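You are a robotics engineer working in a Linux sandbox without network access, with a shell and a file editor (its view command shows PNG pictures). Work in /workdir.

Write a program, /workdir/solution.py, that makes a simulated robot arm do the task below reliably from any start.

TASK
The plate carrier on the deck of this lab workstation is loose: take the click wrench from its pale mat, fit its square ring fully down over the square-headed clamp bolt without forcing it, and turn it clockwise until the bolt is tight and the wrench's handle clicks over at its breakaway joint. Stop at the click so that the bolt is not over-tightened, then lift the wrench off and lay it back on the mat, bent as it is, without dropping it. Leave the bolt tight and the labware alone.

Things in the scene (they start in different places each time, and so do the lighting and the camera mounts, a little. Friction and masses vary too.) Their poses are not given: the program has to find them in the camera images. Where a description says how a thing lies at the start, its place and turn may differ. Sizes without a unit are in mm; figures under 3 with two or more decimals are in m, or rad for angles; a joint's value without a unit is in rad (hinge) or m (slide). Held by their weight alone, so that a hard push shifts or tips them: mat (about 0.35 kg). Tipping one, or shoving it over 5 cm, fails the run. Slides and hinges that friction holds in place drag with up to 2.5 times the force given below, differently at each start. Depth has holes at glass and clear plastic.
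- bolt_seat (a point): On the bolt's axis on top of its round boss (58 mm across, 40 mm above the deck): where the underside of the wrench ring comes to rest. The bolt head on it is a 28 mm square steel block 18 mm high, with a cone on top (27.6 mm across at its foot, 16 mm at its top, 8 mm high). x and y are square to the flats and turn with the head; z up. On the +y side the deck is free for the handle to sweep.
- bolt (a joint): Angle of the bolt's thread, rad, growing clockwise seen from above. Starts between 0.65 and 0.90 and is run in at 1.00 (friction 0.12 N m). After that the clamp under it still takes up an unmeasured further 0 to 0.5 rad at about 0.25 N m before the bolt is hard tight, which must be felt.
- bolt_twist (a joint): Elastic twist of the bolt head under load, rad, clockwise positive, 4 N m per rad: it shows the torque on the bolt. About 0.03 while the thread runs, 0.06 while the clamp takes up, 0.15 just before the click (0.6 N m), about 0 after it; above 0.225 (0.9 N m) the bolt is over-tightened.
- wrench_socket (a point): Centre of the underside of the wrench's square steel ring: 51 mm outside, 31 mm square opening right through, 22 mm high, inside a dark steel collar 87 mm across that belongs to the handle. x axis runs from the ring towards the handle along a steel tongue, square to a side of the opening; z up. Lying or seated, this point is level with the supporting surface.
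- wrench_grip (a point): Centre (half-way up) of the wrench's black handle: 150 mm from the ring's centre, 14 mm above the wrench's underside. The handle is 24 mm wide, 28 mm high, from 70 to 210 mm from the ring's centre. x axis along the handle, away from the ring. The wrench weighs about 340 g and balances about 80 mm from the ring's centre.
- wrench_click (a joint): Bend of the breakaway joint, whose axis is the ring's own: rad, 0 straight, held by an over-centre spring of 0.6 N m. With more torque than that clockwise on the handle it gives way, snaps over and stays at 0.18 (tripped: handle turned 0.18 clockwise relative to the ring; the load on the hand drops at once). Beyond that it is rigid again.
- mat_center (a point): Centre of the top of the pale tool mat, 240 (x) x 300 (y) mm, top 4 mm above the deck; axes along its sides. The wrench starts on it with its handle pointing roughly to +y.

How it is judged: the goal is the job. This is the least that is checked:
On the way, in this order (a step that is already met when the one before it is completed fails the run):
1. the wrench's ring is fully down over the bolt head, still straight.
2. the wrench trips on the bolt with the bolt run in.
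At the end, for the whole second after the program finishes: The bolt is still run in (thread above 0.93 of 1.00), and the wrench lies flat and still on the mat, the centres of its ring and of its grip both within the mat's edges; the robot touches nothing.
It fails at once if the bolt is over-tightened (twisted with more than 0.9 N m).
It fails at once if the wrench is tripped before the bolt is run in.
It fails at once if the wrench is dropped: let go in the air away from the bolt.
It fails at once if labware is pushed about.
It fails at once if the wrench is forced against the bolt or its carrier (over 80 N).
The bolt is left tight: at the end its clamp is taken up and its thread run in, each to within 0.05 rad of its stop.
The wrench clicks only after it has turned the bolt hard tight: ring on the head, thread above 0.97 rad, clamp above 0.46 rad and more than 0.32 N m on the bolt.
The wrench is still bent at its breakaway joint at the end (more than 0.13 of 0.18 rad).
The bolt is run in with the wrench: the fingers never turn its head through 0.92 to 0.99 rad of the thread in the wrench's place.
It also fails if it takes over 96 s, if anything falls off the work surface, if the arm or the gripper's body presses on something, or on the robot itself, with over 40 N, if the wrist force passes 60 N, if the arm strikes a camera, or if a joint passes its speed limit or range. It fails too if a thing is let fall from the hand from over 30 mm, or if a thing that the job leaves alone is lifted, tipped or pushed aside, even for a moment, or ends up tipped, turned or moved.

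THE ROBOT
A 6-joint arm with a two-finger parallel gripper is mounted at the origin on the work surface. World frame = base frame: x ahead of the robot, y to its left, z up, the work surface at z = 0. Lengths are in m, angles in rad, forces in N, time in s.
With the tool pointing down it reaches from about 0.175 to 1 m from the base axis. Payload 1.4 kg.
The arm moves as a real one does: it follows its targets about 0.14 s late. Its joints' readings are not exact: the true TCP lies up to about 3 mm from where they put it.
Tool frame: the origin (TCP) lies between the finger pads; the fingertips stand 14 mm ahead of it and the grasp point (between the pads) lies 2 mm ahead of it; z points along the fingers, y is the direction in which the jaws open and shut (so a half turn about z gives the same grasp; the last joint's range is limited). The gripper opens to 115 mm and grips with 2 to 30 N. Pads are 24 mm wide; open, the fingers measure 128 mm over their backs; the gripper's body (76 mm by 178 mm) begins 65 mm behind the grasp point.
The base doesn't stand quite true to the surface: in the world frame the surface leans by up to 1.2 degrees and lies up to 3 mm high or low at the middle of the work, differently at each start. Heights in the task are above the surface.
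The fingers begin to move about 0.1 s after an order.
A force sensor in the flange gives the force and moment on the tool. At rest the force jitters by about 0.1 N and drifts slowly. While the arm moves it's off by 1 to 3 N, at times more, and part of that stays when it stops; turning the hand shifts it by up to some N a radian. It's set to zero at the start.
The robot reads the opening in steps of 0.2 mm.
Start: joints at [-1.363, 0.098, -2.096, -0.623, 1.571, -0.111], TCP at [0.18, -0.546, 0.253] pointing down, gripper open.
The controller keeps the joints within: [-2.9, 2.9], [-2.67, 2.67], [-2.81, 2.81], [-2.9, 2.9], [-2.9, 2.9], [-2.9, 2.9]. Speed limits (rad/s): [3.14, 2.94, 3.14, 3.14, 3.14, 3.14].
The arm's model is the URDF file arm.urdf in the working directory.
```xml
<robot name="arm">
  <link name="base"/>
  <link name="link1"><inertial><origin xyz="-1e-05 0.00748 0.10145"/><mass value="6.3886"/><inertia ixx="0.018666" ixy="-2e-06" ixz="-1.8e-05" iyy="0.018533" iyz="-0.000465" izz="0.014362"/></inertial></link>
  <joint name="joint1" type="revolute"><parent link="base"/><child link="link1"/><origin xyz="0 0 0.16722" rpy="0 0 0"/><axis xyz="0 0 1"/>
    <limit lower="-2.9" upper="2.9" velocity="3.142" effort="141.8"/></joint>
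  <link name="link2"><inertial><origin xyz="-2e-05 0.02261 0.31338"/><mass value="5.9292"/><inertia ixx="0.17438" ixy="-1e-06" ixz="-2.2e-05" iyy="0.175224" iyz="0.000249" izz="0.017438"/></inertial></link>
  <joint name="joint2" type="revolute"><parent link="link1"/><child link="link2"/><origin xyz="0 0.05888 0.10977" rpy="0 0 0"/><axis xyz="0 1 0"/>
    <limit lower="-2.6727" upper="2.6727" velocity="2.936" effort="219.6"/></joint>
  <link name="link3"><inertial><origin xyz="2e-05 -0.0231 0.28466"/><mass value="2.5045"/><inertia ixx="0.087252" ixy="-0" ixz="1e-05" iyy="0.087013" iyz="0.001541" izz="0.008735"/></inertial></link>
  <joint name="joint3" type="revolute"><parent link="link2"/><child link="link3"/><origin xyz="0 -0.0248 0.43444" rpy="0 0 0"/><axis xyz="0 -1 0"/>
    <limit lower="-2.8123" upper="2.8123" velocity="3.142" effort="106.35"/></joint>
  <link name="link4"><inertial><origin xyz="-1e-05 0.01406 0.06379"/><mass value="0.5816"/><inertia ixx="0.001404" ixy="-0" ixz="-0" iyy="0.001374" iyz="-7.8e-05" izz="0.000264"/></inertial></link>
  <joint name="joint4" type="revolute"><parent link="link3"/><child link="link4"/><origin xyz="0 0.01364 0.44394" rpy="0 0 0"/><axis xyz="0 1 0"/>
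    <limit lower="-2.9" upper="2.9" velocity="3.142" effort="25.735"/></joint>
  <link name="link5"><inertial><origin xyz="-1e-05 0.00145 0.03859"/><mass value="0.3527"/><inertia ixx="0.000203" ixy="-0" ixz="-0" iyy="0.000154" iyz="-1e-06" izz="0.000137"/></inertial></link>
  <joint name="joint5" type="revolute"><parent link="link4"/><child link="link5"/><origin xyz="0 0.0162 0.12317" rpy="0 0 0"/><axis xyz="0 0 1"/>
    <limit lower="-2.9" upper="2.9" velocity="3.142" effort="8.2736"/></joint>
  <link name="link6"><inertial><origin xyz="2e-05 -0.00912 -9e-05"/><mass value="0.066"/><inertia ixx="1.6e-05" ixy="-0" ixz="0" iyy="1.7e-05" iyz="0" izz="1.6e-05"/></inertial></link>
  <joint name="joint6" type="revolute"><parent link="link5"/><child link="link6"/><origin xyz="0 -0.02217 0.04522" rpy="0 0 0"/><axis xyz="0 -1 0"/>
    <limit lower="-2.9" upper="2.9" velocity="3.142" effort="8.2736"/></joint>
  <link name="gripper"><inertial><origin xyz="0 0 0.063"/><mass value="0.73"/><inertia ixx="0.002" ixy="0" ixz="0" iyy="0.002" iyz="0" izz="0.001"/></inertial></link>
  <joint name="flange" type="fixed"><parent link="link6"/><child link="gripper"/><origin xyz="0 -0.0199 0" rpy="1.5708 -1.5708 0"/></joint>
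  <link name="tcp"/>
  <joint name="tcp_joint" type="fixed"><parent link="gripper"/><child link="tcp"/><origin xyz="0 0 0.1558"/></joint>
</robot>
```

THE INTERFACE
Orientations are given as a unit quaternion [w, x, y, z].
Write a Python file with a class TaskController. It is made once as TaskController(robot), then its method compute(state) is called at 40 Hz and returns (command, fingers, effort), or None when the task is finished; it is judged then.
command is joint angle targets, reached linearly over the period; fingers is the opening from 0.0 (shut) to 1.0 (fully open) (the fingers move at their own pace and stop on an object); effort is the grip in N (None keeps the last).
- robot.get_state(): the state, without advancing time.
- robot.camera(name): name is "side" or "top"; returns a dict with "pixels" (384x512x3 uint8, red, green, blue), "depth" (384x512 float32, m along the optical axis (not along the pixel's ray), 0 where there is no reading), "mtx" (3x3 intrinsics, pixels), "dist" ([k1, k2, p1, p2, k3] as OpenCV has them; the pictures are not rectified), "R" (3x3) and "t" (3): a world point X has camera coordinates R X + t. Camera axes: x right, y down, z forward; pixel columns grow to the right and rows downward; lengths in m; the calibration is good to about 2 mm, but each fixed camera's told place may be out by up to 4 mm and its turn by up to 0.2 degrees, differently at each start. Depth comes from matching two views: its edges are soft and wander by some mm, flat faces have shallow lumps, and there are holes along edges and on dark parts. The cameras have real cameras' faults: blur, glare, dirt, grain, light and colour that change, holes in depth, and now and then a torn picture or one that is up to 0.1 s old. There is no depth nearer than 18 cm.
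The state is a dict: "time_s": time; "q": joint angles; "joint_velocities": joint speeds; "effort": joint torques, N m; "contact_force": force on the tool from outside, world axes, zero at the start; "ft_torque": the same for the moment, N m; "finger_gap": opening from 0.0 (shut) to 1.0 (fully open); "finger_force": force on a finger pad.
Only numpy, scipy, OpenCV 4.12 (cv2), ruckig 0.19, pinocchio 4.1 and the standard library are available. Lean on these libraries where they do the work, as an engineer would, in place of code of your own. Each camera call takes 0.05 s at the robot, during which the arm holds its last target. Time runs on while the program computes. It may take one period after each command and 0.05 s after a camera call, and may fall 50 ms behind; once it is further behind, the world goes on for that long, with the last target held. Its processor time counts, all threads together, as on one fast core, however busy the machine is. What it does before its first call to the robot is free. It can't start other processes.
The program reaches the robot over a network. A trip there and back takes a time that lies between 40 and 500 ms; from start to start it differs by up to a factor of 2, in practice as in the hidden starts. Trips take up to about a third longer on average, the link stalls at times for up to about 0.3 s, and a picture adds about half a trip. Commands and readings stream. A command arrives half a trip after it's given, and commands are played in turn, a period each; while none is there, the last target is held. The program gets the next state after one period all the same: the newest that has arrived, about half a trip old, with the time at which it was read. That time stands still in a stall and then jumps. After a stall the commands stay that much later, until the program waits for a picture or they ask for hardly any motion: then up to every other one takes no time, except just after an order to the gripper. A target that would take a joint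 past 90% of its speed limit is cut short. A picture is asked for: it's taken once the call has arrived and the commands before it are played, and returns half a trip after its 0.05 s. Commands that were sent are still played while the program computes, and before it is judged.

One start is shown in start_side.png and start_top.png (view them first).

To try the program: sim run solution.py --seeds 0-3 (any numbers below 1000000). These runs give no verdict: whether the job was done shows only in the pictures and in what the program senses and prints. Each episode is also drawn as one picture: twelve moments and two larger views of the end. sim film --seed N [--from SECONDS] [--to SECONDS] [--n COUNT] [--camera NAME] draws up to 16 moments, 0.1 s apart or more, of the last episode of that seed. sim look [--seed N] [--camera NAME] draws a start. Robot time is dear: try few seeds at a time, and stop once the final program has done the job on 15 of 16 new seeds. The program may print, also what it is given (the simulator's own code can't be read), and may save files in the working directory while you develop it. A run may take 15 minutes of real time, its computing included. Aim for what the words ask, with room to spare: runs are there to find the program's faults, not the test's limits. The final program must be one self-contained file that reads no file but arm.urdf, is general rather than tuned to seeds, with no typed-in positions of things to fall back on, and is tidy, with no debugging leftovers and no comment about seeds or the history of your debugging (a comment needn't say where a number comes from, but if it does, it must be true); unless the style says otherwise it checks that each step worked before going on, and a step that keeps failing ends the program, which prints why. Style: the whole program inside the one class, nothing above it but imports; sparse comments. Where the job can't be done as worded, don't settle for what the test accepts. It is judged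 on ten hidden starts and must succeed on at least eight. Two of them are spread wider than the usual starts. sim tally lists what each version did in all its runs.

View /workdir/start_side.png

View /workdir/start_top.png

```bash
cd /workdir; ls -la; sim --help; sim run --help; sim look --help; sim film --help; nproc; python -V; pip list 2>/dev/null
```

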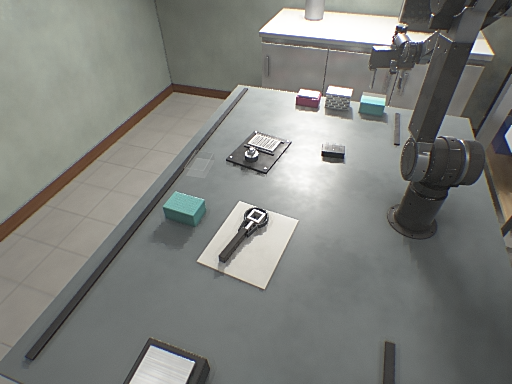

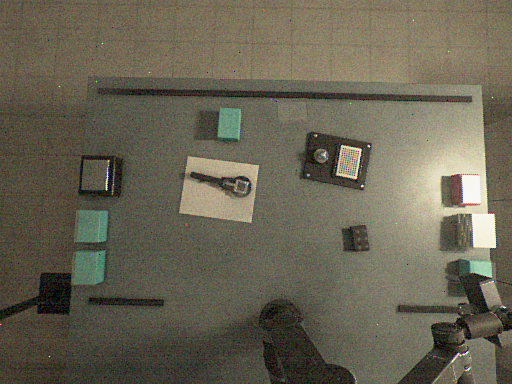

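```text
total 664
drwxr-xr-x  3 agent agent   4096 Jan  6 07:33 .
drwxr-xr-x 23 root  root    4096 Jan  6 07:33 ..
-rw-r--r--  1 agent agent   3050 Jan  1  1970 arm.urdf
drwxr-xr-x  2 agent agent   4096 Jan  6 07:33 pics
-rw-r--r--  1 agent agent 255929 Jan  1  1970 start_side.png
-rw-r--r--  1 agent agent 403380 Jan  1  1970 start_top.png
usage: sim [-h] {run,look,film,tally} ...

positional arguments:
  {run,look,film,tally}

options:
  -h, --help            show this help message and exit
usage: sim run [-h] [--seeds SEEDS] [--film] program

positional arguments:
  program

options:
  -h, --help     show this help message and exit
  --seeds SEEDS
  --film
usage: sim look [-h] [--seed SEED] [--camera CAMERA]

options:
  -h, --help       show this help message and exit
  --seed SEED
  --camera CAMERA
usage: sim film [-h] [--seed SEED] [--from START] [--to STOP] [--n N]
                [--camera CAMERA]

options:
  -h, --help       show this help message and exit
  --seed SEED
  --from START
  --to STOP
  --n N
  --camera CAMERA
4
Python 3.13.15
```

```bash
cd /workdir; mkdir -p data; cat > cap.py <<'E'
import numpy as np, pickle, time, os, glob
class TaskController:
    def __init__(s, robot):
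        s.r=robot
    def compute(s, st):
        out={'side':[], 'top':[], 'st':st}
        print(st)
        for i in range(6):
            for c in ('side','top'):
                out[c].append(s.r.camera(c))
                print(c, s.r.get_state()['time_s'])
        n=len(glob.glob('/workdir/data/cap*.pkl'))
        pickle.dump(out,open('/workdir/data/cap%d_%d.pkl'%(n,os.getpid()),'wb'))
        for c in ('side','top'):
            print({k:v for k,v in out[c][0].items() if k not in('pixels','depth')})
        return None
E
time sim run cap.py --seeds 0-3; ls data pics; sim tally; python -c "import matplotlib"; python -c "import mujoco"
```

```text
seed 0: ran (4.91 s)
  peaks (forces smoothed over 0.04 s; joint_speed as a share of its limit): {'wrist_N': 0.02, 'joint_speed': 0.0}
  printed:
    {'time_s': 0.0, 'q': array([-1.36339821,  0.0985764 , -2.09716081, -0.62243704,  1.57080209,
           -0.1114036 ]), 'joint_velocities': array([ 0.00117332, -0.00058343, -0.00193388, -0.00112281, -0.00196804,
           -0.0002066 ]), 'effort': array([-9.38676871e-02, -1.74129960e+01,  1.41810106e+01, -2.29093069e+00,
           -5.67895124e-03,  3.99268032e-03]), 'contact_force': array([0., 0., 0.]), 'ft_torque': array([-6.31761013e-05, -8.88907928e-04,  5.37709650e-04]), 'finger_force': 0.0, 'finger_gap': 0.9994613379669852}
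    side 0.2083
    top 0.5167
    side 0.8417
    top 1.125
    side 1.4417
    top 1.75
    side 2.0333
    top 2.3333
    side 2.6333
    top 2.9333
    side 3.2333
    top 3.525
    {'mtx': array([[314.16 ,   0.   , 259.564],
           [  0.   , 313.648, 193.812],
           [  0.   ,   0.   ,   1.   ]]), 'dist': array([-5.397e-02,  6.045e-02, -7.000e-05,  4.300e-04, -1.970e-02]), 'R': array([[-0.94602422, -0.32391556,  0.01081159],
           [-0.22862283,  0.6433255 , -0.73065991],
           [ 0.22971674, -0.69369374, -0.682656  ]]), 't': array([0.5339902 , 0.11519359, 1.11597109])}
    {'mtx': array([[293.384,   0.   , 256.524],
           [  0.   , 293.432, 185.292],
           [  0.   ,   0.   ,   1.   ]]), 'dist': array([-3.283e-02,  3.659e-02, -2.300e-04,  3.000e-05, -1.260e-02]), 'R': array([[-0.00592371, -0.99994283, -0.00890232],
           [-0.99471593,  0.00680475, -0.10243978],
           [ 0.1024945 ,  0.00824845, -0.99469937]]), 't': array([0.08180884, 0.53893642, 1.14464952])}
seed 1: ran (5.67 s)
  peaks (forces smoothed over 0.04 s; joint_speed as a share of its limit): {'wrist_N': 0.02, 'joint_speed': 0.0}
  printed:
    {'time_s': 0.0, 'q': array([-1.3634088 ,  0.09858694, -2.09715506, -0.62243895,  1.57079554,
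           -0.11139917]), 'joint_velocities': array([-0.00047215,  0.00035102, -0.0027892 , -0.00015715,  0.00250945,
            0.00236092]), 'effort': array([ 2.92968449e-01, -1.76568267e+01,  1.41048260e+01, -2.28312148e+00,
            1.84370005e-02,  9.46916986e-03]), 'contact_force': array([0., 0., 0.]), 'ft_torque': array([0.01030295, 0.00686824, 0.00388226]), 'finger_force': 0.0, 'finger_gap': 0.9994613379669852}
    side 0.2583
    top 0.6083
    side 1.0167
    top 1.375
    side 1.7667
    top 2.1167
    side 2.475
    top 2.8417
    side 3.1833
    top 3.55
    side 3.9
    top 4.275
    {'mtx': array([[314.16 ,   0.   , 259.564],
           [  0.   , 313.648, 193.812],
           [  0.   ,   0.   ,   1.   ]]), 'dist': array([-5.397e-02,  6.045e-02, -7.000e-05,  4.300e-04, -1.970e-02]), 'R': array([[-9.55976283e-01, -2.93443921e-01, -1.06188078e-04],
           [-2.00597566e-01,  6.53767140e-01, -7.29622603e-01],
           [ 2.14172740e-01, -6.97480603e-01, -6.83850017e-01]]), 't': array([0.53919633, 0.08814025, 1.1429257 ])}
    {'mtx': array([[293.384,   0.   , 256.524],
           [  0.   , 293.432, 185.292],
           [  0.   ,   0.   ,   1.   ]]), 'dist': array([-3.283e-02,  3.659e-02, -2.300e-04,  3.000e-05, -1.260e-02]), 'R': array([[-2.01616310e-02, -9.99796715e-01, -1.95026921e-04],
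           [-9.95216001e-01,  2.00879082e-02, -9.56116531e-02],
           [ 9.55961344e-02, -1.73359296e-03, -9.95418693e-01]]), 't': array([0.10190961, 0.53634983, 1.17046172])}
seed 2: ran (5.06 s)
  peaks (forces smoothed over 0.04 s; joint_speed as a share of its limit): {'wrist_N': 0.02, 'joint_speed': 0.0}
  printed:
    {'time_s': 0.0, 'q': array([-1.36339158,  0.09791875, -2.09716544, -0.6224158 ,  1.57080225,
           -0.11139771]), 'joint_velocities': array([-7.32131049e-04, -8.76860801e-04,  1.49646512e-03, -3.66018681e-05,
            7.19581023e-04, -1.49520801e-03]), 'effort': array([-1.83359501e-01, -2.07995603e+01,  1.42049112e+01, -2.29514110e+00,
           -8.08150380e-03, -7.28680433e-03]), 'contact_force': array([0., 0., 0.]), 'ft_torque': array([-0.00015816,  0.00149679,  0.00112872]), 'finger_force': 0.0, 'finger_gap': 0.9994613379669852}
    side 0.2667
    top 0.575
    side 0.8667
    top 1.1917
    side 1.5083
    top 1.825
    side 2.1333
    top 2.425
    side 2.7417
    top 3.05
    side 3.3667
    top 3.675
    {'mtx': array([[314.16 ,   0.   , 259.564],
           [  0.   , 313.648, 193.812],
           [  0.   ,   0.   ,   1.   ]]), 'dist': array([-5.397e-02,  6.045e-02, -7.000e-05,  4.300e-04, -1.970e-02]), 'R': array([[-0.9455784 , -0.3253633 , -0.00449489],
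           [-0.22101818,  0.65234378, -0.72498177],
           [ 0.23881467, -0.68453365, -0.68875339]]), 't': array([0.54518907, 0.11363929, 1.14564591])}
    {'mtx': array([[293.384,   0.   , 256.524],
           [  0.   , 293.432, 185.292],
           [  0.   ,   0.   ,   1.   ]]), 'dist': array([-3.283e-02,  3.659e-02, -2.300e-04,  3.000e-05, -1.260e-02]), 'R': array([[ 0.01481198, -0.99980516,  0.01304761],
           [-0.99379311, -0.01615927, -0.11006424],
           [ 0.11025363, -0.01133635, -0.99383883]]), 't': array([0.07087612, 0.54209139, 1.16527334])}
seed 3: ran (6.26 s)
  peaks (forces smoothed over 0.04 s; joint_speed as a share of its limit): {'wrist_N': 0.02, 'joint_speed': 0.0}
  printed:
    {'time_s': 0.0, 'q': array([-1.36338753,  0.09791722, -2.09715626, -0.62241894,  1.57081189,
           -0.11140011]), 'joint_velocities': array([-0.00087821,  0.00117413,  0.00026445,  0.00130249, -0.00048859,
           -0.00081908]), 'effort': array([-3.67149072e-01, -2.11154441e+01,  1.40962164e+01, -2.27460217e+00,
           -1.36727209e-02, -1.60088611e-03]), 'contact_force': array([0., 0., 0.]), 'ft_torque': array([-0.00811094,  0.0012704 ,  0.00618317]), 'finger_force': 0.0, 'finger_gap': 0.9994613379669852}
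    side 0.2833
    top 0.6667
    side 1.1083
    top 1.5083
    side 1.9583
    top 2.3833
    side 2.7917
    top 3.2167
    side 3.6083
    top 4.0417
    side 4.4167
    top 4.8417
    {'mtx': array([[314.16 ,   0.   , 259.564],
           [  0.   , 313.648, 193.812],
           [  0.   ,   0.   ,   1.   ]]), 'dist': array([-5.397e-02,  6.045e-02, -7.000e-05,  4.300e-04, -1.970e-02]), 'R': array([[-0.94909176, -0.31476377, -0.01219006],
           [-0.19706208,  0.62349245, -0.75658687],
           [ 0.24574655, -0.71566817, -0.65377955]]), 't': array([0.5191005 , 0.11037556, 1.12469596])}
    {'mtx': array([[293.384,   0.   , 256.524],
           [  0.   , 293.432, 185.292],
           [  0.   ,   0.   ,   1.   ]]), 'dist': array([-3.283e-02,  3.659e-02, -2.300e-04,  3.000e-05, -1.260e-02]), 'R': array([[ 0.02352876, -0.99961534, -0.01468201],
           [-0.99499178, -0.02198776, -0.09750839],
           [ 0.09714806,  0.01690273, -0.9951264 ]]), 't': array([0.09411929, 0.52087726, 1.16789753])}
4 run
data:
cap0_905.pkl
cap1_902.pkl
cap2_910.pkl
cap3_904.pkl

pics:
version 1, cap.py: 4 runs, on seeds 0-3; peak wrist force 0 N, highest fall 0 mm, largest shift of a thing to be left alone 0 mm
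The program as it stands hasn't run.

real	0m10.480s
user	0m0.032s
sys	0m0.000s
Traceback (most recent call last):
  File "<string>", line 1, in <module>
    import matplotlib
ModuleNotFoundError: No module named 'matplotlib'
```

```bash
cd /workdir; cat > v1.py <<'E'
import pickle,glob,numpy as np,cv2
def ortho(c,img,x0,x1,y0,y1,z,res):
    xs=np.arange(x1,x0,-res); ys=np.arange(y1,y0,-res)
    X,Y=np.meshgrid(xs,ys,indexing='ij')
    P=np.stack([X,Y,np.full_like(X,z)],-1).reshape(-1,3)
    uv,_=cv2.projectPoints(P,cv2.Rodrigues(c['R'])[0],c['t'],c['mtx'],c['dist'])
    uv=uv.reshape(*X.shape,2).astype(np.float32)
    return cv2.remap(img,uv[...,0],uv[...,1],cv2.INTER_CUBIC)
def cloud(c,d):
    u,v=np.meshgrid(np.arange(512.),np.arange(384.))
    n=cv2.undistortPoints(np.stack([u,v],-1).reshape(-1,1,2),c['mtx'],c['dist']).reshape(384,512,2)
    P=np.dstack([n*d[...,None],d])
    return (P-c['t'])@c['R']
if __name__=='__main__':
  for i,f in enumerate(sorted(glob.glob('data/cap*.pkl'))):
    D=pickle.load(open(f,'rb'))
    rows=[]
    for n in('side','top'):
        c=D[n][0]; print(n,-c['R'].T@c['t'])
        im=np.median([x['pixels'] for x in D[n]],0).astype(np.uint8)
        ds=np.array([x['depth'] for x in D[n]]); ds[ds==0]=np.nan
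        d=np.nanmedian(ds,0)
        z=cloud(c,d)[...,2]
        zi=cv2.applyColorMap(np.clip((np.nan_to_num(z,nan=-1)+.01)/.08*255,0,255).astype(np.uint8),cv2.COLORMAP_TURBO)
        zi[np.isnan(z)]=0
        rows.append(np.hstack([ortho(c,im[...,::-1].copy(),.3,.8,-.4,.4,.02,.001),ortho(c,zi,.3,.8,-.4,.4,.02,.001)]))
    cv2.imwrite('pics/o%d.png'%i,np.vstack(rows))
E
python v1.py 2>/dev/null
```

View /workdir/pics/o0.png

View /workdir/pics/o3.png

```text
side [0.26703831 0.88748581 0.87390448]
top [0.40920125 0.09283206 1.21683401]
side [0.2751463  0.87300292 0.84021841]
top [0.41925298 0.06869525 1.19451898]
side [0.2380347  0.89948481 0.82513979]
top [0.4025951  0.08579535 1.21437743]
side [0.28835609 0.89776919 0.84595614]
top [0.42394698 0.09314385 1.21640065]
```

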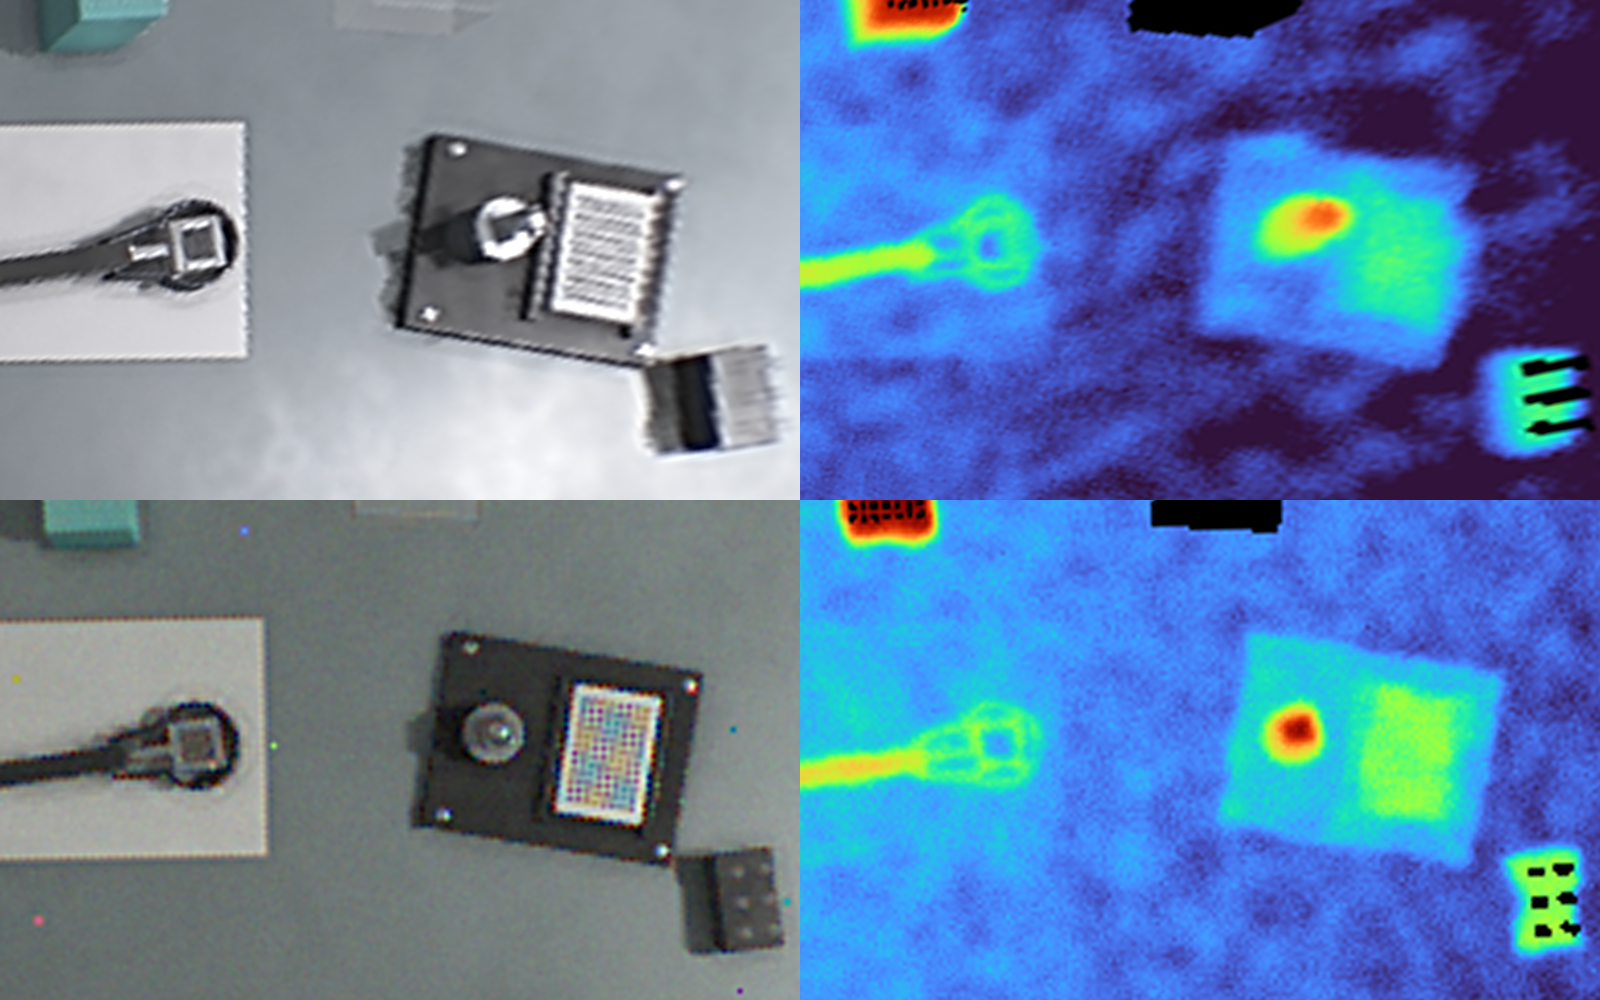

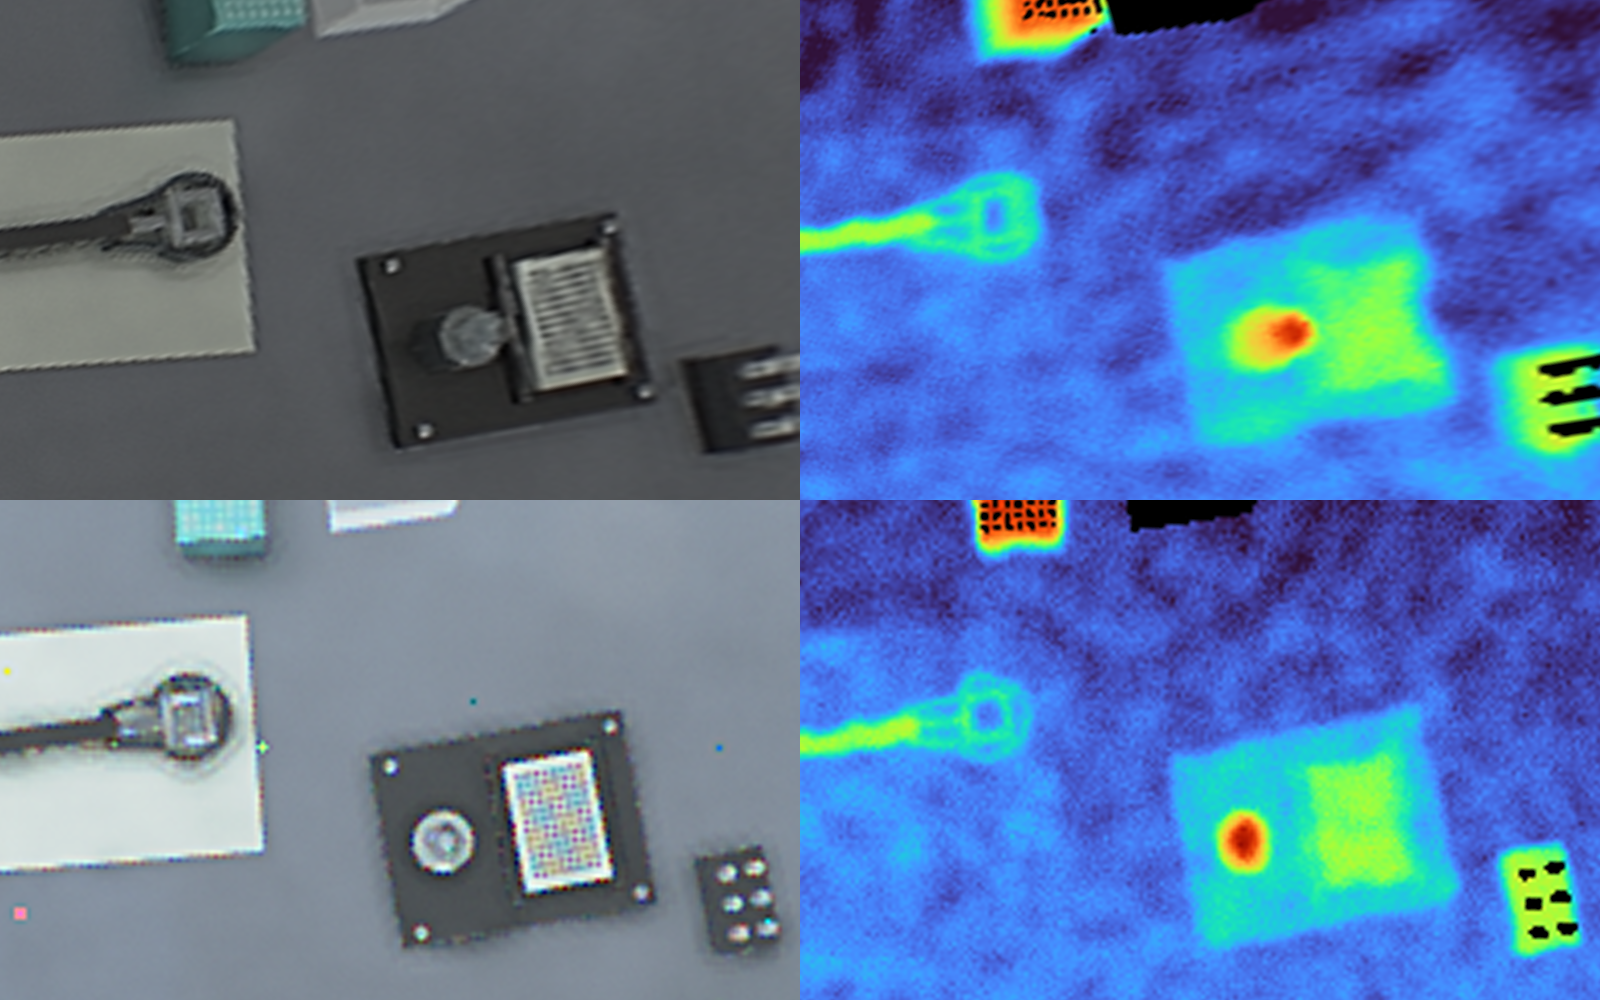

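```bash
cd /workdir; cat > v2.py <<'E'
from v1 import *
import warnings; warnings.simplefilter('ignore')
rows=[]
for i,f in enumerate(sorted(glob.glob('data/cap*.pkl'))):
    D=pickle.load(open(f,'rb'))
    row=[]
    for n in('top','side'):
        c=D[n][0]
        im=np.mean([x['pixels'] for x in D[n]],0).astype(np.float32)
        ds=np.array([x['depth'] for x in D[n]]); ds[ds==0]=np.nan
        d=np.nanmean(ds,0)
        P=cloud(c,d)
        if n=='top':
            m=(P[...,0]>.35)&(P[...,0]<.7)&(abs(P[...,1]+.1)<.15)&(P[...,2]>.05)
            b=P[m].mean(0); print(b, m.sum())
        z=P[...,2]
        zi=cv2.applyColorMap(np.clip((np.nan_to_num(z,nan=-1)-.0)/.075*255,0,255).astype(np.uint8),cv2.COLORMAP_TURBO)
        o=ortho(c,im[...,::-1].copy(),b[0]-.05,b[0]+.05,b[1]-.05,b[1]+.05,.055,.00033)[:300,:300]
        o=np.clip((o-o.min())/(o.max()-o.min())*255,0,255).astype(np.uint8)
        row+= [o,ortho(c,zi,b[0]-.05,b[0]+.05,b[1]-.05,b[1]+.05,.055,.00033)[:300,:300]]
    rows.append(np.hstack(row))
cv2.imwrite('pics/b.png',np.vstack(rows))
E
python v2.py; sim look --seed 0 --camera top; sim look --seed 0 --camera foo; ls pics
```

View /workdir/pics/b.png

```text
[ 0.56482481 -0.09179898  0.05924041] 48
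[ 0.59691598 -0.15677726  0.05774957] 54
[ 0.60248148 -0.07208028  0.05423525] 26
[ 0.45896428 -0.0397741   0.05788995] 58
picture: /workdir/pics/look_1.png
b.png
look_1.png
o0.png
o1.png
o2.png
o3.png
refused: cameras: side, top
```

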